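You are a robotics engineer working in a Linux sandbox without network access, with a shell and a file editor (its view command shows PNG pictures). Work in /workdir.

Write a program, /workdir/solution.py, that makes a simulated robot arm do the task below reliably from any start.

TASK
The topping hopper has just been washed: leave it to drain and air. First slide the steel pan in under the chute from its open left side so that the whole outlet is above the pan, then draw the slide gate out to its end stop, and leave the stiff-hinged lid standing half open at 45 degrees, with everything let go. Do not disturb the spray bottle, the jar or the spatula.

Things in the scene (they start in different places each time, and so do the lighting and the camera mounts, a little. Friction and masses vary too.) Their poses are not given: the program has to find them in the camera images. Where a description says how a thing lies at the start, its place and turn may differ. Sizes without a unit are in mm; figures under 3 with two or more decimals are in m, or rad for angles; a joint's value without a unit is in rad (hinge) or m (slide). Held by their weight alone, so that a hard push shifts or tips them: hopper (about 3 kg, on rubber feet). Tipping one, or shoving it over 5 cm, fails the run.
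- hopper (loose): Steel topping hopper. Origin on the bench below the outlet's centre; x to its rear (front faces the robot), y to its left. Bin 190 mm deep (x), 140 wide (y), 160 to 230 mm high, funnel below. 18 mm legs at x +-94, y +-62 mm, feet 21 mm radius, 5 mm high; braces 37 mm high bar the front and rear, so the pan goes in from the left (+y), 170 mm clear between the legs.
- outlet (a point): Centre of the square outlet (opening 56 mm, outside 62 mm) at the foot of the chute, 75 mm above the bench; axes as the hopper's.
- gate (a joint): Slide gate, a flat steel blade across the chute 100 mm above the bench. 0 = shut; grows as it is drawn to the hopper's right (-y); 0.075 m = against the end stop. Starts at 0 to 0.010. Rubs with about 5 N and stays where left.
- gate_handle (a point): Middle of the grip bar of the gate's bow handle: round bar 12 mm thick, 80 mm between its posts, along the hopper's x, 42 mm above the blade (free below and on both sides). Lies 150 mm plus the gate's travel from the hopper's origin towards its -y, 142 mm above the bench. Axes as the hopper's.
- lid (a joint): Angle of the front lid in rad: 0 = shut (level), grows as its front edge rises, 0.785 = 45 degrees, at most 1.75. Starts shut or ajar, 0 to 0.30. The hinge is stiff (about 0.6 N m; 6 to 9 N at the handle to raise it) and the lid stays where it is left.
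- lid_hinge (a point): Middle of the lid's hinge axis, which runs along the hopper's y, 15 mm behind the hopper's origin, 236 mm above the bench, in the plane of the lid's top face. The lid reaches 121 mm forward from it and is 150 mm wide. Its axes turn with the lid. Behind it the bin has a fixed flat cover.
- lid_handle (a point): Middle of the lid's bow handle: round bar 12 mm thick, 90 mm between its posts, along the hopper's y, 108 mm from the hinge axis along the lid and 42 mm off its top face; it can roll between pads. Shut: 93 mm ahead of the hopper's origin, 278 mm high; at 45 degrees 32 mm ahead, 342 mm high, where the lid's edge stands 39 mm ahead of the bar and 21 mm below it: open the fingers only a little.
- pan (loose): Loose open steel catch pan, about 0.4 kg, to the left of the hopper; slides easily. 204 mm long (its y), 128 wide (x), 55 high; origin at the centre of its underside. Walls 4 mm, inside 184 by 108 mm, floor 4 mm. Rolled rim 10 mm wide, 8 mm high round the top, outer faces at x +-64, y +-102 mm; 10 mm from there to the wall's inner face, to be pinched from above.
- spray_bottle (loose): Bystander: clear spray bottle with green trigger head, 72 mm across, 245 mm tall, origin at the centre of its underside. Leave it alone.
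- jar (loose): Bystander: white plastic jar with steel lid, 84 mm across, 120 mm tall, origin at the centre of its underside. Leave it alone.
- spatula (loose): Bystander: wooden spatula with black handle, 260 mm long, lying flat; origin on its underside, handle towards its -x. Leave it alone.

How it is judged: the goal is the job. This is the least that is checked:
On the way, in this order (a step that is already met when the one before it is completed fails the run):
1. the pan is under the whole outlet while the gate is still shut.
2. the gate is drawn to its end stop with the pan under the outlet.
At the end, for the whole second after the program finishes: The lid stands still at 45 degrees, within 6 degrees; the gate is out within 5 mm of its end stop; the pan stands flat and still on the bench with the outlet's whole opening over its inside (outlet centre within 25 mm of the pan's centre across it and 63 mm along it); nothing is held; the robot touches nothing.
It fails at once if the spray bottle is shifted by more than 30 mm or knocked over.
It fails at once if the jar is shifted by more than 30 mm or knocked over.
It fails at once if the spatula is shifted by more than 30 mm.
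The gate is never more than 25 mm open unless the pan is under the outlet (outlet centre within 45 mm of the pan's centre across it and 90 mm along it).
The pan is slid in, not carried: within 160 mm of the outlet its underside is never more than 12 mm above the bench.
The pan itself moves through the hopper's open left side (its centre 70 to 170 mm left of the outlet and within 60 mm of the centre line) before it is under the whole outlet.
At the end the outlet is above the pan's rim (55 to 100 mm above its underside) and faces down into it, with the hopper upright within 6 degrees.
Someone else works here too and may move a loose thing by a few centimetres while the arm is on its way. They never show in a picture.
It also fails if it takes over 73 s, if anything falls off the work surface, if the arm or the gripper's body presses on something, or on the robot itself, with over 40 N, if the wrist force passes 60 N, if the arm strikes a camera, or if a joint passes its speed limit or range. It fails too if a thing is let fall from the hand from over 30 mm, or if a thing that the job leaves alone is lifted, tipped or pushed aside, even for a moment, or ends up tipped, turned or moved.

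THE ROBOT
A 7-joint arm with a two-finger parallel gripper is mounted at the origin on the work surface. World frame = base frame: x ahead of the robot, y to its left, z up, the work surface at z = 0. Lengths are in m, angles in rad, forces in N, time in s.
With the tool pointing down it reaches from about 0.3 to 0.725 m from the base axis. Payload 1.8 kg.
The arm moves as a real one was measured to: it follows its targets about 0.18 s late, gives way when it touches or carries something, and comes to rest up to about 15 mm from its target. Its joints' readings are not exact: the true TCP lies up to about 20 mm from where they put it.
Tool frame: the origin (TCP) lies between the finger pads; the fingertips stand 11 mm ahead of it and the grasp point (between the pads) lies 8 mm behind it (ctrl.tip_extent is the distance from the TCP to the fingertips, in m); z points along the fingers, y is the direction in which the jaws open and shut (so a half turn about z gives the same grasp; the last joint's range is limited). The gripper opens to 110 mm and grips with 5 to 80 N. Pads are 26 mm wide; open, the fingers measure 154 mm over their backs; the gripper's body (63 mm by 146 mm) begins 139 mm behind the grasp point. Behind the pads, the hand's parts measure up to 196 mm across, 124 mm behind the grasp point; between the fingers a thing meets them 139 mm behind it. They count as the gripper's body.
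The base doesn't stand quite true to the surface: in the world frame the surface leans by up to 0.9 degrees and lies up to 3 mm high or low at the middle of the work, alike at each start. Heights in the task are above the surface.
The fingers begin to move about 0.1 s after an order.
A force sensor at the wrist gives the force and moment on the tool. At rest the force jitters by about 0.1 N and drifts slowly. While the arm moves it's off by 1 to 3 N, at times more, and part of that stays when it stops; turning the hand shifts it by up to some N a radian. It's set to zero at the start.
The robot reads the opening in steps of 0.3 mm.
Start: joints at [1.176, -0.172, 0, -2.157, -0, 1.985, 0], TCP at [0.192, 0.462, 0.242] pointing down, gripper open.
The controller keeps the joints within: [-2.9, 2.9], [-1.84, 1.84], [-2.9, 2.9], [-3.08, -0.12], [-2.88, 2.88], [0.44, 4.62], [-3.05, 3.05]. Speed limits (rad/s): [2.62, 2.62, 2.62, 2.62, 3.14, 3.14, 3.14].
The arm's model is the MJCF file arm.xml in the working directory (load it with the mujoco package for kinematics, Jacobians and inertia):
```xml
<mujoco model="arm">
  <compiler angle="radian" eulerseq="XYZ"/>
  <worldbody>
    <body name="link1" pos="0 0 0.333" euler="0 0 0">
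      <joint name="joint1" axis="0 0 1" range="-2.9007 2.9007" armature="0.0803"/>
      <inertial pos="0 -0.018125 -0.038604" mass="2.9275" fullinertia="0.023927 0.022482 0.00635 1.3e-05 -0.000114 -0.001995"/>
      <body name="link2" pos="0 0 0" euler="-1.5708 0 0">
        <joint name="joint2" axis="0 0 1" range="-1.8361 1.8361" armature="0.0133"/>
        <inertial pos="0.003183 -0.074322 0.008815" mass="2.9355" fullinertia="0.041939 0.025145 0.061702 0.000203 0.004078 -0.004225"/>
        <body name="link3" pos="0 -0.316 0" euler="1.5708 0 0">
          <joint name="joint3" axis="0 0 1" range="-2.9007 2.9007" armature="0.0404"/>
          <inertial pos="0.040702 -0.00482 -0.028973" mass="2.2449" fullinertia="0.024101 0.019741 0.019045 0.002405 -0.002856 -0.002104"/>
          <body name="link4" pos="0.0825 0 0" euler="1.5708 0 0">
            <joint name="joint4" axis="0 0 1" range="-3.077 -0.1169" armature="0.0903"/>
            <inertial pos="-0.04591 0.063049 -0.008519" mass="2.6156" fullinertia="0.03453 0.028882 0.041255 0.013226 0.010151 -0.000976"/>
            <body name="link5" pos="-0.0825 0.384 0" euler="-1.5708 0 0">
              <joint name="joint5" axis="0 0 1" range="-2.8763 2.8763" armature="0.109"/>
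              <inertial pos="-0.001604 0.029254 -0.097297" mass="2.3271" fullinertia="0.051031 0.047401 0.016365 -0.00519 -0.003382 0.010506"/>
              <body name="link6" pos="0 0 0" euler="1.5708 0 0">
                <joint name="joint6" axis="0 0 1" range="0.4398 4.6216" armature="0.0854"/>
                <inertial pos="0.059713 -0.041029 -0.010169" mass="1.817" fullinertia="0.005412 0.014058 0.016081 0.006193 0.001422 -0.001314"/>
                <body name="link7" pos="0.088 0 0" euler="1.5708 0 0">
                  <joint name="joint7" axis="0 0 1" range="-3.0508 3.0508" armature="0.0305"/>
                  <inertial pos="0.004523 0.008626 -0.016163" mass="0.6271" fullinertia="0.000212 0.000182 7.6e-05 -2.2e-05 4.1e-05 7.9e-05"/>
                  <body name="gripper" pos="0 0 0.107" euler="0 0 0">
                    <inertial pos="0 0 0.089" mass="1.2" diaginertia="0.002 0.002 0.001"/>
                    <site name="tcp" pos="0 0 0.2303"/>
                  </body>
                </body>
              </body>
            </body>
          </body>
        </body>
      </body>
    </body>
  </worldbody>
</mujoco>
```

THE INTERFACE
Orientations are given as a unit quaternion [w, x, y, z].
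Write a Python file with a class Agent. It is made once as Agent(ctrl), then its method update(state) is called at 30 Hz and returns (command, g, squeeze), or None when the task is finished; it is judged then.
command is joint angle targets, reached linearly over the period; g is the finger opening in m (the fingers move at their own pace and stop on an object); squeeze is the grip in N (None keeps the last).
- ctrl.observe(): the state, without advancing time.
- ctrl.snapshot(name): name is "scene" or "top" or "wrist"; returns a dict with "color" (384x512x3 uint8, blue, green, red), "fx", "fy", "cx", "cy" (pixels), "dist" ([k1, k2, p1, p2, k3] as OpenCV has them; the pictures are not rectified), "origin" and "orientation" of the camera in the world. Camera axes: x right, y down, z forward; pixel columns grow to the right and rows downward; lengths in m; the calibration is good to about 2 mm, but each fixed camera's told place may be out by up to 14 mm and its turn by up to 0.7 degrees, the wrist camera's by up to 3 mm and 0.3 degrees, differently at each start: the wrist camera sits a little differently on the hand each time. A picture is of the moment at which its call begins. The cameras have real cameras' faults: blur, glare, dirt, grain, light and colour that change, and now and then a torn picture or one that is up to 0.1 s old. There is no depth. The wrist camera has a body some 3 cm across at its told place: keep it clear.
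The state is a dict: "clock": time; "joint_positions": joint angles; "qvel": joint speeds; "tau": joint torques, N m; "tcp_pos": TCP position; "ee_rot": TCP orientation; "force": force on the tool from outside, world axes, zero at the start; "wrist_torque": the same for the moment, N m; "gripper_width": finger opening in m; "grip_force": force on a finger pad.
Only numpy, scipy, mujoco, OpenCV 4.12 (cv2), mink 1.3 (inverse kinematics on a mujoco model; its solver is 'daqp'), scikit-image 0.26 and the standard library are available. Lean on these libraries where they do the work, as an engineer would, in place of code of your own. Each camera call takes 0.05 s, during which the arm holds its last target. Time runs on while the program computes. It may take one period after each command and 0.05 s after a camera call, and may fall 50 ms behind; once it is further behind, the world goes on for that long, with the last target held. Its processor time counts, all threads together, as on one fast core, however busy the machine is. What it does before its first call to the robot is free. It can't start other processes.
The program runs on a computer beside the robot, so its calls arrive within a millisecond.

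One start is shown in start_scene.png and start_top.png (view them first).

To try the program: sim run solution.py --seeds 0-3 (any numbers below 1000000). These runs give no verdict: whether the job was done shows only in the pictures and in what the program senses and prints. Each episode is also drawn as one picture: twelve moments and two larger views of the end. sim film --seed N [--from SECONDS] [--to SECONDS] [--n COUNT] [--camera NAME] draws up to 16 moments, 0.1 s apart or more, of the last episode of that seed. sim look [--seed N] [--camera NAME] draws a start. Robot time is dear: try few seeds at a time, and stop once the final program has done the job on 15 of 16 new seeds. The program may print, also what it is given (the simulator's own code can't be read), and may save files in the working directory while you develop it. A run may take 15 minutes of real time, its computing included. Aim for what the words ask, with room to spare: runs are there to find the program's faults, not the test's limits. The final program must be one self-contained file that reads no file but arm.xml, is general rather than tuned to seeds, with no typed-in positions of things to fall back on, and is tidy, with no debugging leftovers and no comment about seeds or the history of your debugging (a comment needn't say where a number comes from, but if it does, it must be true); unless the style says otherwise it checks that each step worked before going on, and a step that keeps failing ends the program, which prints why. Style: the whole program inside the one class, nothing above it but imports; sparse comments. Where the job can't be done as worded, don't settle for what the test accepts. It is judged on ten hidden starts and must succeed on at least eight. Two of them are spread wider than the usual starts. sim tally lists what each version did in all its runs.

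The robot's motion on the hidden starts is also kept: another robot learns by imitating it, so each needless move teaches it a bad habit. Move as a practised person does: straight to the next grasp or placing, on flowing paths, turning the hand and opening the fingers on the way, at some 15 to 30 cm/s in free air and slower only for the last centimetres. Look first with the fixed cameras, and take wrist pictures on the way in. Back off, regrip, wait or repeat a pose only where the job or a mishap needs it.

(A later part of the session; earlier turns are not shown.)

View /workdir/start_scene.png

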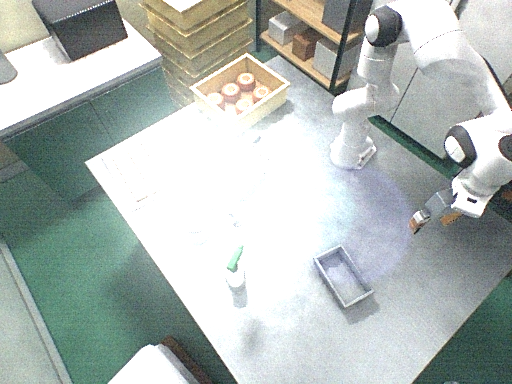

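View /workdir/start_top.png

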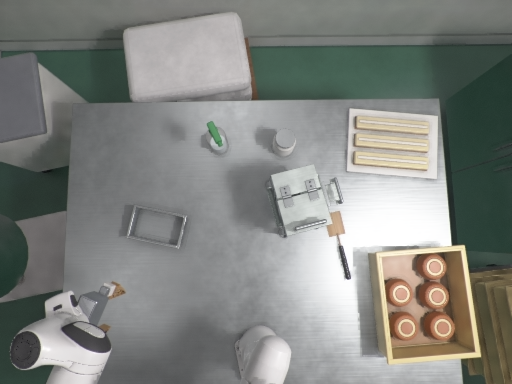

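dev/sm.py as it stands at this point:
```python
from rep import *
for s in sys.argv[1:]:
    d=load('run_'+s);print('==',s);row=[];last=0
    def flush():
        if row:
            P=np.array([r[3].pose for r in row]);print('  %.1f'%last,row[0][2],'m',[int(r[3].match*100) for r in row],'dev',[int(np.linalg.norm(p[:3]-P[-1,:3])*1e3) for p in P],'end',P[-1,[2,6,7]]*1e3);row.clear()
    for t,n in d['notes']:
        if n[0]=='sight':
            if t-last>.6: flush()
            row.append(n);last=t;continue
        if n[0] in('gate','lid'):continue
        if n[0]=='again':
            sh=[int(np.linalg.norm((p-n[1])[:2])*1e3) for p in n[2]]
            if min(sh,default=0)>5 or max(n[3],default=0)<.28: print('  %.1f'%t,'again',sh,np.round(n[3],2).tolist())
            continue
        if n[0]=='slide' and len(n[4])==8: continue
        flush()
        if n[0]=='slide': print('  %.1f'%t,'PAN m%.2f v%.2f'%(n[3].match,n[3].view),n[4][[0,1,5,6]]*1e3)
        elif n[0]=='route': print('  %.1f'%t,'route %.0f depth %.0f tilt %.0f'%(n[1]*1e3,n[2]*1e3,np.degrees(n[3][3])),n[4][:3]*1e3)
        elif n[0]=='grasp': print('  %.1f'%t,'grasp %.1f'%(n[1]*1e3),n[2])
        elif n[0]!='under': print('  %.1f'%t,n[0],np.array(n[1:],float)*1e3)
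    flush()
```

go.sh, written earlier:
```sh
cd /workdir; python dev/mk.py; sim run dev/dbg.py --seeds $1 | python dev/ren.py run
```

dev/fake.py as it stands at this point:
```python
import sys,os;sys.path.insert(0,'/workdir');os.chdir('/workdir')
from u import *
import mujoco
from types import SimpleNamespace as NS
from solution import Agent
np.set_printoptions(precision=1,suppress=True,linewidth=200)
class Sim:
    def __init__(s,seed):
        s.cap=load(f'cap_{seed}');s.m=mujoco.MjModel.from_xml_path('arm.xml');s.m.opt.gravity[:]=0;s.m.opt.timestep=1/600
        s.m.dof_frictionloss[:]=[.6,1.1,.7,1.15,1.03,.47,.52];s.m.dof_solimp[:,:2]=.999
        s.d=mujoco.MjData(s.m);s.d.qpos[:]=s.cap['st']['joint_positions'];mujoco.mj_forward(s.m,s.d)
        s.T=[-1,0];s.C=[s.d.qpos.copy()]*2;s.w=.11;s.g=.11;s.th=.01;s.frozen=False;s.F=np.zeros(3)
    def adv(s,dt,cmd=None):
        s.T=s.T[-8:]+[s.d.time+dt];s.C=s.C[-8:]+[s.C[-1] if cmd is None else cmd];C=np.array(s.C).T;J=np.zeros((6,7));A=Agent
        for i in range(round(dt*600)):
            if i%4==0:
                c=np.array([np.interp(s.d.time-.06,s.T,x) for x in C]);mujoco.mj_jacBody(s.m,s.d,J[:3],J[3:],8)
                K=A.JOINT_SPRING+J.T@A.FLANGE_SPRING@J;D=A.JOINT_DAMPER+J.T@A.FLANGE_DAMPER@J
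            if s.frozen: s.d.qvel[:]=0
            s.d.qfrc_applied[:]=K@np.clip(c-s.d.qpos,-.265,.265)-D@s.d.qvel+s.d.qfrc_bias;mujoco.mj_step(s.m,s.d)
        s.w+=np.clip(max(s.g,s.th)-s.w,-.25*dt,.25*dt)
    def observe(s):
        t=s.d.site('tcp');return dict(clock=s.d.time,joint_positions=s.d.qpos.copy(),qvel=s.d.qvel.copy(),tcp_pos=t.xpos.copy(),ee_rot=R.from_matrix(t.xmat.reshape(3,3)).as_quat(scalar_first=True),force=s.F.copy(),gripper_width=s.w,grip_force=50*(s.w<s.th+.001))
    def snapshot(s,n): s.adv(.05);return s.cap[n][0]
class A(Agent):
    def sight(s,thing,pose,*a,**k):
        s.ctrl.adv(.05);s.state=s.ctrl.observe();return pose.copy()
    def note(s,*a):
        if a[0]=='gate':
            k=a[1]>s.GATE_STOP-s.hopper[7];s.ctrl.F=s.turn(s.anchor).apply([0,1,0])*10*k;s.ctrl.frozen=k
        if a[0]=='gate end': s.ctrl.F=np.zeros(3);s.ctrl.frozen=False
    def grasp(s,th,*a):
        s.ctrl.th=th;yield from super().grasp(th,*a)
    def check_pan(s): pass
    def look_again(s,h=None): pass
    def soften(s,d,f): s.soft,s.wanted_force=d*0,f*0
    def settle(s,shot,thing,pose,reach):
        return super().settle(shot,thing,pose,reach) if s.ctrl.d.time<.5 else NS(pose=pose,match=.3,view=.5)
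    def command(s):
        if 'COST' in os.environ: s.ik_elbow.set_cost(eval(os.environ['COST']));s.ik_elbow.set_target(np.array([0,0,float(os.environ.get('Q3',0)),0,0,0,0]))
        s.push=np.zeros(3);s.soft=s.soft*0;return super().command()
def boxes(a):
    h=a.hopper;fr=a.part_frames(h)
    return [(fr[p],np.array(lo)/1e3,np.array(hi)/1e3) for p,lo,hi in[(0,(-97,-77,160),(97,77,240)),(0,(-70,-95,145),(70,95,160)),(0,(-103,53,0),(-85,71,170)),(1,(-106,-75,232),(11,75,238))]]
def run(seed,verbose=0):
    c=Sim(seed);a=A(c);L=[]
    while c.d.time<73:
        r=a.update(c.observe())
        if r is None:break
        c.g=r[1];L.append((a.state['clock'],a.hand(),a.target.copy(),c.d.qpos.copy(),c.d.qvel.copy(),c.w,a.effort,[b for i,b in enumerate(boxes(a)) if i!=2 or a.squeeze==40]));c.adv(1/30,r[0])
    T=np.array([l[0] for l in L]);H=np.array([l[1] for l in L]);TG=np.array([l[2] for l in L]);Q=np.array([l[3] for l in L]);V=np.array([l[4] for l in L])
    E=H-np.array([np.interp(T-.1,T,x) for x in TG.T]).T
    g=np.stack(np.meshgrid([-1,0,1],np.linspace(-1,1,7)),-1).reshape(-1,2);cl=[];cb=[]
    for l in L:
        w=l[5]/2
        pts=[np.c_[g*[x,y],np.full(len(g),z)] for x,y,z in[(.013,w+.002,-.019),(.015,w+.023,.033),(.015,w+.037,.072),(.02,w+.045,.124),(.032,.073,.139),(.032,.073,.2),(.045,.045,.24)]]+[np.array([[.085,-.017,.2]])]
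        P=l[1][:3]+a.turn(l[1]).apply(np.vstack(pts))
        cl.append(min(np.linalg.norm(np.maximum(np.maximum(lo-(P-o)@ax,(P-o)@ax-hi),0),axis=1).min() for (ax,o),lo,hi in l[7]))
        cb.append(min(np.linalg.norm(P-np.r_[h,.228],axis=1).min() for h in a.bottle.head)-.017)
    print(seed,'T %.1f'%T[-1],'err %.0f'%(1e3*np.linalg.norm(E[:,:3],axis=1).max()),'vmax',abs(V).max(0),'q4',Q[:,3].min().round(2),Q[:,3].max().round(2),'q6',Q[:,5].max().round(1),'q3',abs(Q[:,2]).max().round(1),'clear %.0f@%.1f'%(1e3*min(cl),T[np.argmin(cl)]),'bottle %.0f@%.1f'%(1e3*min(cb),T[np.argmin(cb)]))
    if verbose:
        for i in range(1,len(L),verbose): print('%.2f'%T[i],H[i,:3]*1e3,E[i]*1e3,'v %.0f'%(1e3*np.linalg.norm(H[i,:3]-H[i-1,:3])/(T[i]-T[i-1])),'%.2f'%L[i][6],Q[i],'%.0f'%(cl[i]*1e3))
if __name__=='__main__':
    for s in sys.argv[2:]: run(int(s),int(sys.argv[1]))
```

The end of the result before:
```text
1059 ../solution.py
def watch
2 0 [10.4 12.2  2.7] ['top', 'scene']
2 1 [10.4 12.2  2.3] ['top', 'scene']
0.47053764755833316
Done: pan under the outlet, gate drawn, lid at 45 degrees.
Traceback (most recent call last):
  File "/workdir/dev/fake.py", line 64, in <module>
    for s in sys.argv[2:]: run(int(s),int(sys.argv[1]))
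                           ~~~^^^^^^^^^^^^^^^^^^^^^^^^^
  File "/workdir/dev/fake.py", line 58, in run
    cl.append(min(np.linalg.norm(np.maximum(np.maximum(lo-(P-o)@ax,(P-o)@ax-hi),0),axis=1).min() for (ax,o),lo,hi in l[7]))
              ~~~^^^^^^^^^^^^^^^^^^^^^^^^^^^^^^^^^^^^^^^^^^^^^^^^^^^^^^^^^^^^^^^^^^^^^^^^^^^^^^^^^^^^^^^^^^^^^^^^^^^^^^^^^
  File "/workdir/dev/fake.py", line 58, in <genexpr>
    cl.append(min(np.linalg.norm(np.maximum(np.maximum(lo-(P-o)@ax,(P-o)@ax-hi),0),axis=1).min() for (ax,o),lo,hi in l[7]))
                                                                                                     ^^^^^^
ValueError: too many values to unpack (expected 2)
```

```bash
cd /workdir/dev; sed -i 's/fr=a.part_frames(h)/fr=list(zip(*a.part_frames(h)))/' fake.py; export OMP_NUM_THREADS=1; python fake.py 0 1;  sh go.sh 100-105 | grep -v drawn; python sm.py 100 101 102 103 104 105
```

```text
The pan's way in is blocked: turning the hopper by 12 degrees.
Done: pan under the outlet, gate drawn, lid at 45 degrees.
1 T 21.0 err 14 vmax [0.6 0.9 0.3 1.5 1.4 1.6 1.5] q4 -2.51 -1.22 q6 2.7 q3 0.2 clear 8@18.7 bottle 22@11.1
seed 100: ran (25.24 s, 1.12 s of it while the program computed)
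  peaks (forces smoothed over 0.04 s; joint_speed as a share of its limit): {'wrist_N': 10.58, 'joint_speed': 0.57}
  printed:
    The pan's way in is blocked: turning the hopper by 9 degrees.
seed 101: ran (19.05 s, 0.8 s of it while the program computed)
  peaks (forces smoothed over 0.04 s; joint_speed as a share of its limit): {'wrist_N': 9.46, 'joint_speed': 0.54}
  printed:
seed 102: ran (17.92 s, 0.93 s of it while the program computed)
  peaks (forces smoothed over 0.04 s; joint_speed as a share of its limit): {'wrist_N': 9.69, 'joint_speed': 0.57}; upsets: ['hopper was moved 26 mm at 3.8 s']
  printed:
seed 103: ran (18.66 s, 0.86 s of it while the program computed)
  peaks (forces smoothed over 0.04 s; joint_speed as a share of its limit): {'wrist_N': 9.33, 'joint_speed': 0.48}; upsets: ['hopper was moved 18 mm at 4.1 s']
  printed:
seed 104: ran (24.03 s, 0.78 s of it while the program computed)
  peaks (forces smoothed over 0.04 s; joint_speed as a share of its limit): {'wrist_N': 9.59, 'joint_speed': 0.54}
  printed:
    The pan's way in is blocked: turning the hopper by 7 degrees.
seed 105: ran (17.37 s, 0.78 s of it while the program computed)
  peaks (forces smoothed over 0.04 s; joint_speed as a share of its limit): {'wrist_N': 9.32, 'joint_speed': 0.51}; upsets: ['hopper was moved 29 mm at 4.0 s']
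  printed:
6 run
== 100
  3.9 hopper m [27, 29, 31, 32, 29] dev [5, 2, 1, 0, 0] end [ -0.6 200.    2. ]
  4.5 grasp 21.4 [10.2  3.8 -3.3]
  9.2 pan m [38, 41, 34, 45, 39] dev [4, 2, 2, 0, 0] end [2.2 0.  0. ]
  9.9 grasp 7.7 [-1.2 -0.2  1.6]
  9.9 route 5 depth 26 tilt -24 [4.1 6.3 2.2]
  16.3 hopper m [33, 31, 33, 33, 33] dev [2, 2, 0, 0, 0] end [ -0.4 200.    3. ]
  16.9 PAN m0.31 v0.34 [  4.9  22.3  -7.3 403.5]
  17.0 grasp 8.7 [ 1.5  1.2 -2.7]
  18.4 gate end [  74.4   72.  1000. ]
  20.8 hopper m [34, 35, 26, 28, 33] dev [1, 1, 4, 2, 0] end [ -0.4 199.9  75. ]
  21.6 grasp 8.7 [ 5.1 -0.2 -2.1]
  22.9 felt [790.3]
  22.9 hopper m [33] dev [0] end [ -0.  790.7  75. ]
  22.9 felt [774.6]
  23.8 hopper m [35] dev [0] end [ -0.2 795.5  75. ]
== 101
  3.0 again [7, 7] [0.35, 0.36]
  2.3 pan m [41, 48, 39, 46, 42] dev [3, 3, 3, 1, 0] end [2.8 0.  0. ]
  3.1 grasp 7.7 [-1.1  0.3  2. ]
  3.1 route 9 depth 26 tilt -22 [-9.1  1.8  2.8]
  10.1 hopper m [29, 30, 34, 34, 32] dev [4, 2, 1, 0, 0] end [ -0.4 330.    4. ]
  10.7 PAN m0.31 v0.37 [ -3.9  26.8   4.7 301.8]
  10.8 grasp 8.7 [1.1 0.1 1. ]
  12.2 gate end [  73.9   71.  1000. ]
  14.8 hopper m [31, 31, 31, 26, 32, 35] dev [1, 1, 0, 3, 3, 0] end [  0.5 309.6  75.1]
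  15.5 grasp 8.7 [ 0.  -1.7 -2.3]
  16.7 felt [769.9]
  16.7 hopper m [36] dev [0] end [ -0.2 751.6  75.1]
  16.7 felt [744.8]
  17.6 hopper m [39] dev [0] end [ -0.4 763.9  75.1]
== 102
  2.2 pan m [28, 36, 33, 27, 31] dev [4, 0, 0, 1, 0] end [-2.  0.  0.]
  3.0 grasp 7.7 [-1.1  0.6  2.4]
  3.0 route 10 depth 26 tilt -24 [-3.8 -6.1 -2. ]
  4.2 again [25] [0.36]
  4.4 again [26, 35] [0.34, 0.25]
  4.4 route 4 depth 26 tilt -24 [ 2.1 -2.  -2. ]
  9.1 hopper m [34, 27, 32, 28, 27] dev [1, 1, 0, 0, 0] end [ -1. 290.   6.]
  9.7 PAN m0.31 v0.31 [  4.9  16.6   2.5 320.9]
  9.8 grasp 8.7 [-1.2 -0.3  4.5]
  11.3 gate end [  73.1   69.  1000. ]
  13.6 hopper m [32, 32, 31, 31, 31] dev [1, 6, 1, 0, 0] end [ -1.6 300.1  75. ]
  14.4 grasp 8.7 [-0.1  1.4  1.5]
  15.5 felt [767.]
  15.6 hopper m [36] dev [0] end [ -0.6 810.6  75. ]
  15.6 felt [777.8]
  16.5 hopper m [36] dev [0] end [ -1.8 789.2  75. ]
== 103
  2.6 pan m [39, 40, 46, 44, 41] dev [2, 1, 1, 0, 0] end [-0.7  0.   0. ]
  3.3 grasp 7.7 [-1.1 -0.6  3.6]
  3.3 route 10 depth 26 tilt -24 [ 3.7 -6.5 -0.7]
  4.3 again [16] [0.32]
  4.5 again [22, 8] [0.41, 0.27]
  4.5 route 8 depth 26 tilt -24 [ -5.3 -16.1  -0.7]
  9.4 hopper m [28, 28, 35, 33, 32] dev [4, 1, 0, 0, 0] end [ -0.4 260.    5. ]
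  10.0 PAN m0.33 v0.29 [ -7.9  19.7 -39.7 293.8]
  10.1 grasp 8.7 [0.9 0.3 2.2]
  11.4 gate end [  71.4   70.  1000. ]
  13.8 hopper m [31, 34, 34, 31, 32] dev [1, 0, 0, 1, 0] end [  0.3 239.7  75. ]
  14.5 grasp 8.7 [-0.9 -0.9  2. ]
  15.7 felt [764.4]
  15.8 hopper m [31] dev [0] end [  0.1 736.6  75. ]
  15.8 felt [727.9]
  16.3 felt [774.4]
  16.3 hopper m [32] dev [0] end [ -0.  773.1  75. ]
  16.3 felt [773.8]
  17.2 hopper m [35] dev [0] end [ -0.8 773.5  75. ]
== 104
  3.4 hopper m [18, 29, 29, 32, 30] dev [75, 3, 1, 0, 0] end [ -0.1 190.    9. ]
  4.0 grasp 21.4 [ 7.   4.4 -2.1]
  8.1 pan m [36, 38, 40, 48, 44] dev [4, 3, 2, 1, 0] end [2. 0. 0.]
  8.8 grasp 7.7 [-0.3 -0.2  1.3]
  8.8 route 6 depth 26 tilt -24 [ 0.8 -5.1  2. ]
  15.2 hopper m [30, 31, 31, 33, 33] dev [3, 2, 0, 1, 0] end [ -0.2 190.   10. ]
  15.7 PAN m0.31 v0.31 [ -2.9  27.    1.4 349.7]
  15.8 grasp 8.7 [-0.6 -0.3 -2.1]
  17.1 gate end [  68.   65. 1000.]
  19.6 hopper m [38, 37, 32, 34, 38] dev [1, 1, 1, 0, 0] end [  0.1 190.2  75. ]
  20.3 grasp 8.7 [-4.   1.2  5.6]
  21.6 felt [823.6]
  21.7 hopper m [36] dev [0] end [ -0.1 824.8  75. ]
  21.7 felt [814.6]
  22.6 hopper m [35] dev [0] end [  0.  831.1  75. ]
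== 105
  2.4 pan m [43, 42, 49, 48, 33] dev [0, 0, 1, 1, 0] end [-1.3  0.   0. ]
  3.1 grasp 7.7 [-1.1 -1.   1.3]
  3.1 route 10 depth 26 tilt -24 [-1.4 -4.5 -1.3]
  4.1 again [29] [0.35]
  4.3 again [20, 19] [0.24, 0.38]
  4.3 route 8 depth 26 tilt -24 [-4.  -7.5 -1.3]
  8.6 hopper m [34, 32, 35, 36, 33] dev [2, 2, 1, 0, 0] end [  0.3 190.    3. ]
  9.2 PAN m0.36 v0.32 [  4.9  19.   75.4 340.7]
  9.3 grasp 8.7 [-2.5 -0.9  1.4]
  10.6 gate end [  71.5   72.  1000. ]
  13.0 hopper m [35, 40, 39, 40, 41] dev [1, 0, 0, 0, 0] end [ -0.6 189.9  75. ]
  13.7 grasp 8.7 [0.6 0.  1.1]
  15.0 felt [786.8]
  15.0 hopper m [39] dev [0] end [  0.2 756.1  75. ]
  15.0 felt [782.5]
  15.9 hopper m [43] dev [0] end [  0.6 753.7  75. ]
```

```bash
cd /workdir && sed -n 1,560p solution.py
```

```bash
cd /workdir && sed -n 560,1100p solution.py
```

```bash
cd /workdir && ls . dev pics | head -120; cat dev/go.sh; cat dev/ed.py; cat dev/sm.py; sim tally
```

```text
from itertools import product
from types import SimpleNamespace

import cv2
import mink
import mujoco
import numpy as np
from numpy.lib.stride_tricks import sliding_window_view
from scipy.interpolate import BSpline
from scipy.optimize import least_squares
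from scipy.spatial.transform import Rotation


class Agent:
    """Slides the pan under the hopper, draws the gate and props the lid at 45 degrees.

    A pose is [x, y, z, lean about x, lean about y, yaw]; a thing's pose adds [lid angle, gate travel].
    The hand's pose is that of its grasp point, with no lean when it points straight down.
    Things are found by fitting wireframes to the edges in the pictures. The fixed cameras give the
    layout; the wrist camera places each grasp, which cancels the error of the joint readings.
    """

    PERIOD, CAMERA_PAUSE, DELAY = 1 / 30, 0.05, 0.067
    BODY, LID, GATE = 0, 1, 2
    FIXED = ("top", "scene")
    BORDER = 100
    LEVEL, SHIFT = np.array([1, 1, 0, 0, 0, 1, 1, 1]), np.array([1, 1, 0, 0, 0, 0, 0, 0])
    START_VALUES = {LID: np.linspace(0, 0.33, 34), GATE: np.linspace(0, 0.011, 12)}
    HINGE = np.array([0.015, 0, 0.236])
    LID_BAR, GATE_BAR = np.array([-0.093, 0, 0.278]), np.array([0, -0.150, 0.142])
    RIM, LEG = np.array([-0.059, 0.068, 0.049]), np.array([-0.094, 0.062, 0.075])
    PIVOT = np.array([0.094, -0.062, 0, 0, 0, 0])
    MOST_SWIVEL = 0.33  # about PIVOT; moves the hopper's centre by 37 mm
    GATE_STOP, LID_GOAL = 0.075, np.pi / 4
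    GRASP = np.array([0, 0, -0.008])
    DOWN = Rotation.from_rotvec([np.pi, 0, 0])
    FIXED_SPREAD = np.array([0.1, 0.1, 0.004, 0.004, 0.004, 0.5, 0.15, 0.005])
    WRIST_SPREAD = np.array([0.05, 0.05, 0.001, 0.002, 0.002, 0.05])

    # Fitted to wrist pictures of the hopper and the pan: the joint readings' errors, and how the base stands on the bench.
    JOINT_ERRORS = np.array([0, 2.3, 8.8, -11.7, 17.5, -9.0, -2.0]) / 1000
    BASE = np.array([0, 0, -3.4, 7.2, -1.6, 0]) / 1000

    # The arm behaves like springs and dampers in its joints and at its flange, with dry friction.
    JOINT_SPRING, FLANGE_SPRING = np.diag([40, 30, 50, 25, 35, 25, 10]), np.diag([400] * 3 + [15] * 3)
    JOINT_DAMPER, FLANGE_DAMPER = np.diag([5, 6, 6, 5.5, 3.3, 2.2, 1.1]), np.diag([37] * 3 + [2] * 3)
    FRICTION = np.array([0.5, 0.9, 0.6, 0.95, 0.85, 0.38, 0.42])

    def __init__(self, ctrl):
        self.ctrl = ctrl
        cv2.setNumThreads(1)
        self.model = mujoco.MjModel.from_xml_path("arm.xml")
        self.model.qpos0 -= self.JOINT_ERRORS
        shoulder = self.model.body("link1")
        shoulder.pos = self.compose(self.BASE, np.r_[shoulder.pos, 0, 0, 0])[:3]
        shoulder.quat = self.turn(self.BASE).as_quat(scalar_first=True)
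        self.data = mujoco.MjData(self.model)
        self.ik = mink.Configuration(self.model)
        self.ik_hand = mink.FrameTask("tcp", "site", position_cost=1.0, orientation_cost=0.3, lm_damping=1.0)
        self.ik_elbow = mink.PostureTask(self.model, cost=[0, 0, 0.004, 0, 0.0015, 0, 0])
        self.ik_elbow.set_target(np.zeros(7))
        self.ik_limits = [mink.ConfigurationLimit(self.model, min_distance_from_limits=0.08)]
        self.shapes = {"hopper": self.hopper_shape(), "pan": self.pan_shape(), "jar": self.jar_shape()}
        self.maps = {}
        self.tallies = {part: np.zeros(len(values)) for part, values in self.START_VALUES.items()}
        self.bottle = self.way_out = None
        self.swivel_left = self.MOST_SWIVEL
        self.opening, self.squeeze = 0.11, 20.0
        self.job = self.run()

    def update(self, state):
        self.state = state
        try:
            return next(self.job), self.opening, self.squeeze
        except StopIteration:
            print("Done: pan under the outlet, gate drawn, lid at 45 degrees.")
        except RuntimeError as reason:
            print(f"Stopped: {reason}")
        return None

    # ---------------------------------------------------------------- the job

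    def run(self):
        (origin, axes), (position, turn) = self.camera_pose("wrist", self.ctrl.snapshot("wrist")), self.tool()
        self.mount = turn.inv().apply(origin - position), turn.inv().as_matrix() @ axes
        self.relax()
        self.tare()
        yield from self.attempt(self.look_around)
        yield from self.attempt(self.place_pan, 4)
        yield from self.attempt(self.draw_gate)
        yield from self.attempt(self.raise_lid)

    def attempt(self, step, tries=3):
        for left in reversed(range(tries)):
            try:
                return (yield from step())
            except RuntimeError as reason:
                print(f"{step.__name__}: {reason}")
                yield from self.back_off()
                if not left:
                    raise RuntimeError(f"{step.__name__} failed {tries} times: {reason}")
                if self.bottle is not None:
                    self.look_again()

    def back_off(self):
        if self.opening == 0:
            yield from self.let_go(0.03)
        self.relax()
        if self.way_out is not None:
            self.set_anchor(np.zeros(6))
            yield from self.follow(self.curve([self.here(), self.here() + self.way_out]), creep=0.1, limit=50)
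            self.way_out = None
        yield from self.hold(0.2)

    def look_around(self):
        """Lays out the scene in the frame of one fixed camera, and shifts the other to agree on the hopper."""
        self.camera_shift = {name: np.zeros(3) for name in self.FIXED}
        shots = [self.picture(name) for name in self.FIXED]
        guesses = self.grid((0.47, 0.69), (-0.25, -0.03, 0.19), np.arange(-0.9, 1, 0.3), lid=0.15)
        fits = self.locate(shots, "hopper", guesses, 0.12, 0.045)
        good = [(shot, fit) for shot, fit in zip(shots, fits) if fit.match > 0.26]
        if not good:
            raise RuntimeError("the hopper was not seen")
        self.hopper = self.agreed(fits)
        for shot, fit in good:
            self.hopper[6:] = self.vote_on_joints(shot, fit.pose)[6:]
            self.hide(shot, "hopper", fit.pose)
            self.camera_shift[shot.name][:2] = (self.hopper - fit.pose)[:2]
            shot.origin += self.camera_shift[shot.name]
        shots = [shot for shot, _ in good]
        self.cameras = [shot.name for shot in shots]
        guesses = self.grid((0.3, 0.5, 0.7), (0.15, 0.35, 0.55), self.hopper[5] / 2 + np.arange(-1.35, 1.4, 0.3))
        self.pan = self.agreed(self.locate(shots, "pan", guesses, 0.11, 0.01))
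        if self.pan is None:
            raise RuntimeError("the pan was not seen")
        for shot in shots:
            self.hide(shot, "pan", self.pan)
        guesses = self.grid(np.arange(0.4, 0.91, 0.1), np.arange(-0.3, 0.51, 0.1), [0])
        self.jar = self.agreed(self.locate(shots, "jar", guesses, 0.055, 0.008), 0.22)
        self.wood = self.find_wood(shots[0])
        self.bias = np.zeros(8)
        self.bottle = self.find_bottle(shots)
        if self.bottle is None:
            raise RuntimeError("the spray bottle was not seen")
        self.state = self.ctrl.observe()
        self.relax()
        yield from ()

    @staticmethod
    def grid(xs, ys, yaws, lid=0.0):
        return [np.array([x, y, 0, 0, 0, yaw, lid, 0]) for x, y, yaw in product(xs, ys, yaws)]

    def look_again(self, pan_hint=None):
        """Catches whatever has been moved since the last look."""
        def newer(known, fits):
            pose = self.agreed(fits)
            self.note("again", known, [f.pose for f in fits], [f.match for f in fits])
            shifts = [np.linalg.norm((fit.pose - known)[[0, 1, 5]] * [1, 1, 0.15]) for fit in fits if fit.match > 0.26]
            if min(shifts, default=0) < 0.005:
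                return known
            return np.r_[pose[:6], known[6:]]

        shots = [self.picture(name) for name in self.cameras]
        self.hopper = newer(self.hopper, [self.settle(shot, "hopper", self.hopper, 0.06) for shot in shots])
        self.bottle = self.find_bottle(shots) or self.bottle
        for shot in shots:
            self.hide(shot, "hopper", self.hopper)
        if self.jar is not None:
            self.jar = newer(self.jar, self.locate(shots, "jar", [self.jar], 0.06, 0.008))
        guesses = [self.pan if pan_hint is None else pan_hint]
        self.pan = newer(self.pan, self.locate(shots, "pan", guesses, 0.06, 0.008))

    def sighted_hopper(self, pose):
        self.hopper[6:] = pose[6:]
        self.bias = pose - self.hopper

    def swivelled(self, frame, angle, pose):
        """Where a pose ends up when the hopper at frame turns about its rear right foot."""
        pivot = self.compose(frame, self.PIVOT)
        return self.compose(self.compose(pivot, np.r_[np.zeros(5), angle]), self.compose(self.inverse(pivot), pose))

    def open_doorway(self):
        """If the bottle or the jar leaves the pan no way in, turns the hopper's open side away from it by a leg."""
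        room = self.plan_route(self.hopper, self.pan)[1]
        if room > 0:
            return
        angle = 0
        for trial in np.arange(self.swivel_left, 0.07, -0.042)[::-1]:
            turned = self.swivelled(self.hopper, trial, self.hopper[:6])
            foot = self.handle(np.r_[turned, 0, 0], self.BODY, self.LEG * [1, -1, 0])[:2]
            if room > 0.004 or (np.linalg.norm(self.wood - foot, axis=1) < 0.03).any():
                break
            angle, room = trial, self.plan_route(turned, self.pan)[1]
        if room < -0.006:
            raise RuntimeError("the spray bottle or the jar blocks the hopper's open side")
        if not angle:
            return
        print(f"The pan's way in is blocked: turning the hopper by {np.degrees(angle):.0f} degrees.")

        # The leg is taken across its diagonal, with the hand leaning out from the hopper's corner.
        grip = np.array([0, 0, 0, -0.47, -0.4, -np.pi / 4])
        lane = [np.array([-0.08, 0.1, 0.19, -0.25, -0.15, -0.6]), *(self.withdrawn(grip, d) for d in (0.1, 0.05))]
        self.set_anchor(self.handle(self.hopper + self.bias, self.BODY, self.LEG))
        seen = yield from self.approach([self.here(), *lane, grip], "hopper", self.hopper + self.bias, self.BODY, self.LEG, 0.06)
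        self.sighted_hopper(seen)
        yield from self.grasp(0.024, 30)

        pivot = self.compose(seen, self.PIVOT)[:3]

        def drag(_):
            forward = np.cross([0, 0, 1], self.hand()[:3] - pivot)
            forward /= np.linalg.norm(forward)
            self.soft = np.eye(3) - np.outer(forward, forward)
            self.push += 0.12 * (-(self.force() @ forward) * forward - self.push)
            self.note("lid", self.force() @ forward, self.force())

        self.swivel_left -= angle
        start = self.target
        self.set_anchor(np.zeros(6))
        path = np.array([self.swivelled(seen, a, start) for a in np.linspace(0, angle, 20)])
        yield from self.follow(path, speed=0.05, creep=0.025, watch=drag, limit=38)
        yield from self.hold(0.2)
        yield from self.let_go(0.046)
        self.hopper[:6] = self.swivelled(self.hopper, angle, self.hopper[:6])
        self.set_anchor(self.handle(self.hopper + self.bias, self.BODY, self.LEG))
        self.lane_out = [self.compose(self.anchor, pose) for pose in lane[::-1]]

    def place_pan(self):
        self.lane_out = []
        yield from self.open_doorway()
        places = [self.compose(self.hopper, pose) for pose in self.plan_route(self.hopper, self.pan)[0][::8]]
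        tilt = self.reachable(np.radians(np.arange(24, 7, -2)), lambda t: [
            self.compose(place, np.r_[self.RIM, -t, 0, np.pi / 2]) for place in places])
        grip = np.array([0, 0, 0, -tilt, 0, np.pi / 2])

        self.set_anchor(self.handle(self.pan + self.bias * self.SHIFT, self.BODY, self.RIM))
        overhung = np.linalg.norm((self.pan - self.hopper)[:2]) < 0.15
        way = [self.here(), *(self.compose(self.inverse(self.anchor), pose) for pose in self.lane_out)]
        way += [grip + [0, overhung * np.tan(tilt) * height, height, 0, 0, 0] for height in (0.17, 0.1, 0.05, 0)]
        seen = yield from self.approach(way, "pan", self.pan + self.bias * self.SHIFT, self.BODY, self.RIM, 0.046)
        yield from self.grasp(0.010, 40, lambda: self.look_again(seen * self.LEVEL))

        # The less the hand leans away, the sooner it meets the funnel's lip.
        depth = max(0.026, 0.130 - 0.112 * np.tan(tilt) - self.RIM[1])
        grip[:3] = self.RIM
        for _ in range(4):
            if not (yield from self.slide_pan(grip, seen, depth)):
                break
            yield from self.hold(0.1)
            self.relax()
            self.look_again()
        if not self.under_outlet(self.pan, self.hopper):
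            raise RuntimeError("the pan did not get under the outlet")
        yield from self.let_go(0.027)

    def slide_pan(self, grip, seen, depth):
        """Slides the held pan in along the bench. Returns True if cut short by a bump or by the hopper being moved."""
        def held():
            return np.r_[self.compose(self.hand(), self.inverse(grip)), 0, 0]

        def hopper_frame():
            return np.r_[(self.hopper + self.bias)[:2], seen[2:5], self.hopper[5]]

        def hopper_moved():
            self.cameras.reverse()
            shot = self.picture(self.cameras[0])
            fit = self.settle(shot, "hopper", self.hopper, 0.05)
            self.note("again", self.hopper, [fit.pose], [fit.match])
            moved = fit.match > 0.27 and np.linalg.norm((fit.pose - self.hopper)[:2]) > 0.009
            if moved:
                self.hopper[:6] = self.agreed([fit])[:6]
            return moved, shot

        def watch(remaining):
            if self.state["gripper_width"] < 0.003:
                raise RuntimeError("the pan slipped from the fingers")
            before, self.pan = self.pan, (held() - self.bias) * self.LEVEL
            if np.linalg.norm(self.force()[:2]) > 10:
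                return True
            if remaining < 0.03 or not self.picture_due(0.25):
                return False
            moved, shot = hopper_moved()
            if moved or remaining < 0.1:
                return moved
            self.hide(shot, "hopper", self.hopper)
            fit = self.settle(shot, "pan", self.pan, 0.008)
            self.note("slide", shot, "pan", fit, fit.pose - self.pan)
            if fit.match > 0.28 and fit.view > 0.3:
                # A late picture shows the pan further back, so only the sideways error counts.
                heading = (self.pan - before)[:2] / (np.linalg.norm((self.pan - before)[:2]) + 1e-4)
                miss = (fit.pose - self.pan)[:2]
                self.bias[:2] -= 0.3 * np.clip(miss - heading * (heading @ miss), -0.008, 0.008)
                self.goal = hopper_frame()
            return False

        self.bias = np.r_[(held() - self.pan)[:2], seen[2], np.zeros(5)]
        route, room = self.plan_route(self.hopper, held() - self.bias, depth)
        self.note("route", room, depth, grip, self.bias)
        if room < -0.007:
            raise RuntimeError("the pan's way in is blocked")
        self.set_anchor(hopper_frame())
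        path = np.array([self.compose(pose, grip) for pose in route])
        path += np.linspace(1, 0, len(path))[:, None] ** 2 * (self.here() - path[0])
        self.soften(np.diag([0, 0, 1.0]), np.array([0, 0, 4.0]))
        if (yield from self.follow(path, speed=0.17 if room > 0.004 else 0.11, gather=0.35, watch=watch, limit=25)):
            return True
        yield from self.hold(0.03)
        return hopper_moved()[0]

    def under_outlet(self, pan, hopper):
        across, along = self.compose(self.inverse(pan[:6]), hopper[:6])[:2]
        self.note("under", across, along)
        return abs(across) < 0.02 and abs(along) < 0.058

    def check_pan(self):
        shot = self.picture("scene")
        hopper = self.settle(shot, "hopper", self.hopper, 0.05)
        self.hide(shot, "hopper", hopper.pose)
        fit = self.settle(shot, "pan", self.pan, 0.04)
        self.note("slide", shot, "pan", fit, np.r_[self.compose(self.inverse(hopper.pose[:6]), fit.pose[:6]), hopper.match])

    def draw_gate(self):
        hopper = self.hopper + self.bias
        bar = self.handle(hopper, self.GATE, self.GATE_BAR)
        lean = self.reachable(np.radians(np.arange(5, 41, 5)), lambda a: [
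            self.compose(bar, np.array([0, hopper[7] - self.GATE_STOP, 0, 0.3, -a, 0]))])
        grip = self.as_pose(np.zeros(3), Rotation.from_euler("yx", [-lean, 0.3]))
        self.set_anchor(bar)
        start = self.here()
        way = [start]
        if start[1] > 0.1:
            way += [self.withdrawn(start, 0.06), self.withdrawn(start, 0.11) - [0.04, 0, 0, 0, 0, 0],
                    np.r_[-0.14, 0.29, 0.18, start[3:]], np.r_[-0.11, 0.16, 0.23, (start[3:] + grip[3:]) / 2],
                    self.withdrawn(grip, 0.22) * [1, 0.5, 1, 1, 1, 1]]
        way += [self.withdrawn(grip, d) for d in (0.11, 0.05, 0)]
        self.sighted_hopper((yield from self.approach(way, "hopper", hopper, self.GATE, self.GATE_BAR, 0.044)))
        yield from self.grasp(0.012, 30, self.check_pan)
        self.tallies.pop(self.GATE, None)
        self.relax()

        start, origin = self.here(), self.hand()[:3]
        out, expected = self.turn(self.anchor).apply([0, -1, 0]), self.GATE_STOP - self.hopper[7]
        record = []

        def at_stop(_):
            record.append(((self.hand()[:3] - origin) @ out, -self.force() @ out))
            self.note("gate", *record[-1])
            travel, pull = np.array(record).T
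            sliding = pull[(travel > 0.01) & (travel < expected - 0.012)]
            rubbing = np.median(sliding) if sliding.size else 5
            return (len(record) > 4 and travel[-1] > expected - 0.012 and travel[-1] - travel[-4] < 0.001
                    and pull[-2:].mean() > rubbing + 2.5)

        self.soften(np.eye(3) - np.outer(out, out), np.zeros(3))
        self.push = 4 * out
        path = self.curve([start, start - [0, expected + 0.022, 0, 0, 0, 0]])
        stopped = yield from self.follow(path, speed=0.12, creep=0.028, creep_from=0.026, watch=at_stop, limit=15)
        self.note("gate end", record[-1][0], expected, stopped)
        self.hopper[7] = self.GATE_STOP if stopped else min(self.hopper[7] + record[-1][0], self.GATE_STOP)
        if not stopped or self.state["gripper_width"] < 0.005:
            raise RuntimeError("the gate did not reach its end stop")
        yield from self.let_go(0.04)

    def raise_lid(self):
        hopper = self.hopper + self.bias

        def hand_at(angle, lean):
            bar = self.handle(np.r_[hopper[:6], angle, 0], self.LID, self.LID_BAR)
            return self.compose(bar, np.array([0, 0, 0, 0, angle - lean, -np.pi / 2]))

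        # The hand turns with the lid: a bar rolling between the pads would add to the pull that tips the hopper.
        lean = self.reachable(np.radians([25, 30, 20, 35, 15, 40, 45]), lambda a: [
            hand_at(hopper[6], a), self.withdrawn(hand_at(self.LID_GOAL, a), 0.04)])
        grip = np.array([0, 0, 0, 0, hopper[6] - lean, -np.pi / 2])
        self.set_anchor(self.handle(hopper, self.LID, self.LID_BAR))
        start = self.here()
        way = [start]
        if start[1] < -0.1:
            way += [self.withdrawn(start, 0.07), np.r_[0.03, -0.21, 0.06, 0.6 * start[3:] + 0.4 * grip[3:]],
                    self.withdrawn(grip, 0.11) - [0, 0.04, 0, 0, 0, 0]]
        way += [self.withdrawn(grip, d) for d in (0.075, 0.035, 0)]
        hopper = yield from self.approach(way, "hopper", hopper, self.LID, self.LID_BAR, 0.037)
        self.sighted_hopper(hopper)
        yield from self.grasp(0.012, 30)

        self.tallies.pop(self.LID, None)
        self.relax()
        axis = self.turn(hopper).apply([0, 1, 0])

        def swing(_):
            forward = np.cross(axis, self.hand()[:3] - self.anchor[:3])
            forward /= np.linalg.norm(forward)
            self.soft = np.eye(3) - np.outer(forward, forward)
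            self.push = np.sign(missing) * 5 * forward
            self.feel_lid()
            self.note("lid", self.force() @ forward, self.force())

        self.feel_lid()
        for _ in range(3):
            self.set_anchor(self.handle(self.hopper + self.bias, self.BODY, self.HINGE))
            start, missing = self.here(), self.LID_GOAL - self.hopper[6]
            path = np.array([self.compose(np.array([0, 0, 0, 0, a, 0]), start) for a in np.linspace(0, missing, 30)])
            yield from self.follow(path, speed=0.15, creep=0.04, watch=swing, limit=18)
            yield from self.hold(0.15)
            self.relax()
            yield from self.hold(0.05)
            self.feel_lid()
            self.note("felt", self.hopper[6])
            self.look_at_lid()
            self.feel_lid()
            self.note("felt", self.hopper[6])
            if abs(self.hopper[6] - self.LID_GOAL) < 0.05:
                break
        if self.state["gripper_width"] < 0.005:
            raise RuntimeError("the lid's handle slipped from the fingers")
        yield from self.let_go(0.03)
        yield from self.follow(self.curve([self.here(), self.withdrawn(self.here(), 0.05)]), creep=0.15)
        self.way_out = None
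        yield from self.hold(0.15)
        self.look_at_lid()
        if abs(self.hopper[6] - self.LID_GOAL) > 0.085:
            raise RuntimeError(f"the lid stands at {np.degrees(self.hopper[6]):.0f} degrees")

    def feel_lid(self):
        """Takes the lid's angle to be the one that puts its bar midway between the pads."""
        hand, hopper = self.hand(), self.hopper + self.bias
        bar, hinge = self.handle(hopper, self.LID, self.LID_BAR)[:3], self.handle(hopper, self.BODY, self.HINGE)[:3]
        jaws = self.turn(hand).apply([0, 1, 0])
        self.hopper[6] += jaws @ (hand[:3] - bar) / (jaws @ np.cross(self.turn(hopper).apply([0, 1, 0]), bar - hinge))

    def look_at_lid(self):
        """Without a clear wrist picture, the angle last felt stands."""
        hopper = self.hopper + self.bias
        pose = self.sight("hopper", hopper, 1, lid_spread=0.1)
        if pose is not None:
            self.sighted_hopper(pose)

    # ---------------------------------------------------------------- grasping

    def handle(self, pose, part, point):
        """A frame at a point of a thing's part, with the axes of the thing's body."""
        axes, origins = self.part_frames(pose)
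        return np.r_[origins[part] + axes[part] @ point, pose[3:6]]

    def approach(self, way, thing, pose, part, point, opening):
        """Goes along the way to a grasp while the wrist camera corrects it; returns the thing's pose as last seen."""
        path, standoff = self.curve([way[0], *map(self.pulled_in, way[1:-2]), *way[-2:]]), 0.032
        total = self.lengths(path)[-1]
        track = SimpleNamespace(pose=pose, last=None, sure=False, trust=0.0)

        def gap(a, b):
            return np.linalg.norm((self.handle(a, part, point) - self.handle(b, part, point))[:3])

        def watch(remaining):
            if remaining < max(total - 0.08, 0.2):
                self.opening = opening
            self.way_out = self.withdrawn(self.target, 0.09) - self.target if remaining < 0.09 else None
            if 0.02 < remaining < 0.3 and self.picture_due(0.2):
                seen = self.sight(thing, track.pose, track.trust)
                if seen is not None:
                    track.sure = track.last is not None and min(gap(seen, track.last), gap(seen, track.pose)) < 0.005
                    if track.sure or track.last is None or gap(seen, track.last) < 0.012:
                        track.pose = seen
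                        self.goal = self.handle(seen, part, point)
                    track.last, track.trust = seen, min(track.trust + 0.5, 1) if track.sure else 0.3

        def ready():
            return track.sure and np.linalg.norm((self.goal - self.anchor)[:3]) < 0.005

        self.tare()
        yield from self.follow(path, watch=watch, ready=ready, standoff=standoff)
        return track.pose

    def grasp(self, thickness, squeeze, meanwhile=None):
        yield from self.hold(0.05)
        self.tare()
        self.opening, self.squeeze = 0.0, squeeze
        yield from self.hold(0.1)
        if meanwhile:
            meanwhile()
        deadline = self.state["clock"] + 1.2
        while self.state["grip_force"] < 0.6 * squeeze and self.state["clock"] < deadline:
            yield self.command()
        self.note("grasp", self.state["gripper_width"], self.force(), self.hand() - self.target)
        if not thickness - 0.0065 < self.state["gripper_width"] < thickness + 0.003:
            raise RuntimeError(f"the grasp missed (fingers {1000 * self.state['gripper_width']:.0f} mm apart)")

    def let_go(self, opening):
        self.relax()
        self.opening = opening
        deadline = self.state["clock"] + 1
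        while self.state["gripper_width"] < opening - 0.01 and self.state["clock"] < deadline:
            yield self.command()

    def span(self, pose):
        """The distance from shoulder to wrist with the hand at this pose; the straight arm spans 0.72."""
        axis = self.turn(pose).apply([0, 0, 1])
        wrist = pose[:3] + 0.329 * axis - [0, 0, 0.333]
        inward = np.cross(axis, np.cross(axis, wrist * [1, 1, 0]))
        return np.linalg.norm(wrist + 0.088 * inward / np.linalg.norm(inward))

    def reachable(self, options, hands):
        """The first option whose hand poses all leave the elbow comfortably bent, or else the least strained."""
        return min(options, key=lambda option: max(max(s - 0.685, 0.3 - s, 0) for s in map(self.span, hands(option))))

    def pulled_in(self, waypoint):
        pose = self.compose(self.anchor, waypoint)
        pose[:2] *= 1 - 1.15 * max(self.span(pose) - 0.68, 0) / np.linalg.norm(pose[:2])
        return self.compose(self.inverse(self.anchor), pose)

    # ---------------------------------------------------------------- the pan's route

    def plan_route(self, hopper, pan, depth=0.026):
        """Pan poses in the hopper's frame that end depth short of the outlet, and the least room left beyond the margins."""
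        into_hopper = self.inverse(hopper[:6])

        def local(point):
            return self.compose(into_hopper, np.r_[point[:2], 0, 0, 0, 0])[:2]

        # Discs: x, y, radius, margin. The pan meets the low ones, the hand and its camera the tall ones.
        low = [(x, y, 0.015 if abs(y) > 0.05 else 0.008, 0.002) for x in (-0.094, 0.094) for y in (-0.062, -0.02, 0.02, 0.062)]
        low += [(*local(self.bottle.base), 0.036, 0.010)]
        low += [(*local(self.jar), 0.042, 0.008)] if self.jar is not None else []
        tall = [(*local(point), 0.016, 0.010) for point in self.bottle.head] + [(*local(self.bottle.base), 0.03, 0.010)]
        bodies = [(np.array(low), (0, 0), (0.064, 0.102)), (np.array(tall), (-0.059, 0.14), (0.075, 0.055)),
                  (np.array(tall), (-0.045, 0.2), (0.03, 0.03))]

        def room(poses):
            cos, sin = np.cos(poses[..., 2:]), np.sin(poses[..., 2:])
            gaps = []
            for discs, centre, half in bodies:
                dx, dy = discs[:, 0] - poses[..., :1], discs[:, 1] - poses[..., 1:2]
                a, b = abs(dx * cos + dy * sin - centre[0]) - half[0], abs(dy * cos - dx * sin - centre[1]) - half[1]
                gap = np.hypot(np.maximum(a, 0), np.maximum(b, 0)) + np.minimum(np.maximum(a, b), 0)
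                gaps.append(gap - discs[:, 2] - discs[:, 3])
            return np.concatenate(gaps, -1)

        start = self.compose(into_hopper, pan[:6])[[0, 1, 5]]
        end = np.array([0, depth, 0])
        count, scale = 10, np.array([1, 1, 0.12])
        basis = self.curve(np.eye(count), 48)
        wanted = np.r_[np.full(8, 0.011), np.full(room(end).size - 8, 0.025)]

        def knots(free):
            inner = free.reshape(len(free), -1, 3) / scale
            return np.concatenate([np.tile(start, (len(free), 1, 1)), inner, np.tile(end, (len(free), 1, 1))], 1)

        def costs(free):
            points = knots(free)
            gaps = room(basis @ points)
            crowding = np.maximum(1 - gaps / wanted, 0) ** 2 * 0.02
            steps = np.diff(points * scale, axis=1)
            return np.hstack([c.reshape(len(free), -1) for c in (crowding, 0.15 * steps, 0.5 * np.diff(steps, axis=1))])

        def slopes(free):
            values = costs(np.vstack([free, free + 1e-6 * np.eye(len(free))]))
            return (values[1:] - values[0]).T / 1e-6

        doorway = np.array([np.clip(start[0], -0.05, 0.02), 0.18, np.clip(-3 * start[0], 0, 0.5)])
        first = np.vstack([np.linspace(start, doorway, 6), np.linspace(doorway, end, 5)[1:]])[1:-1] * scale
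```

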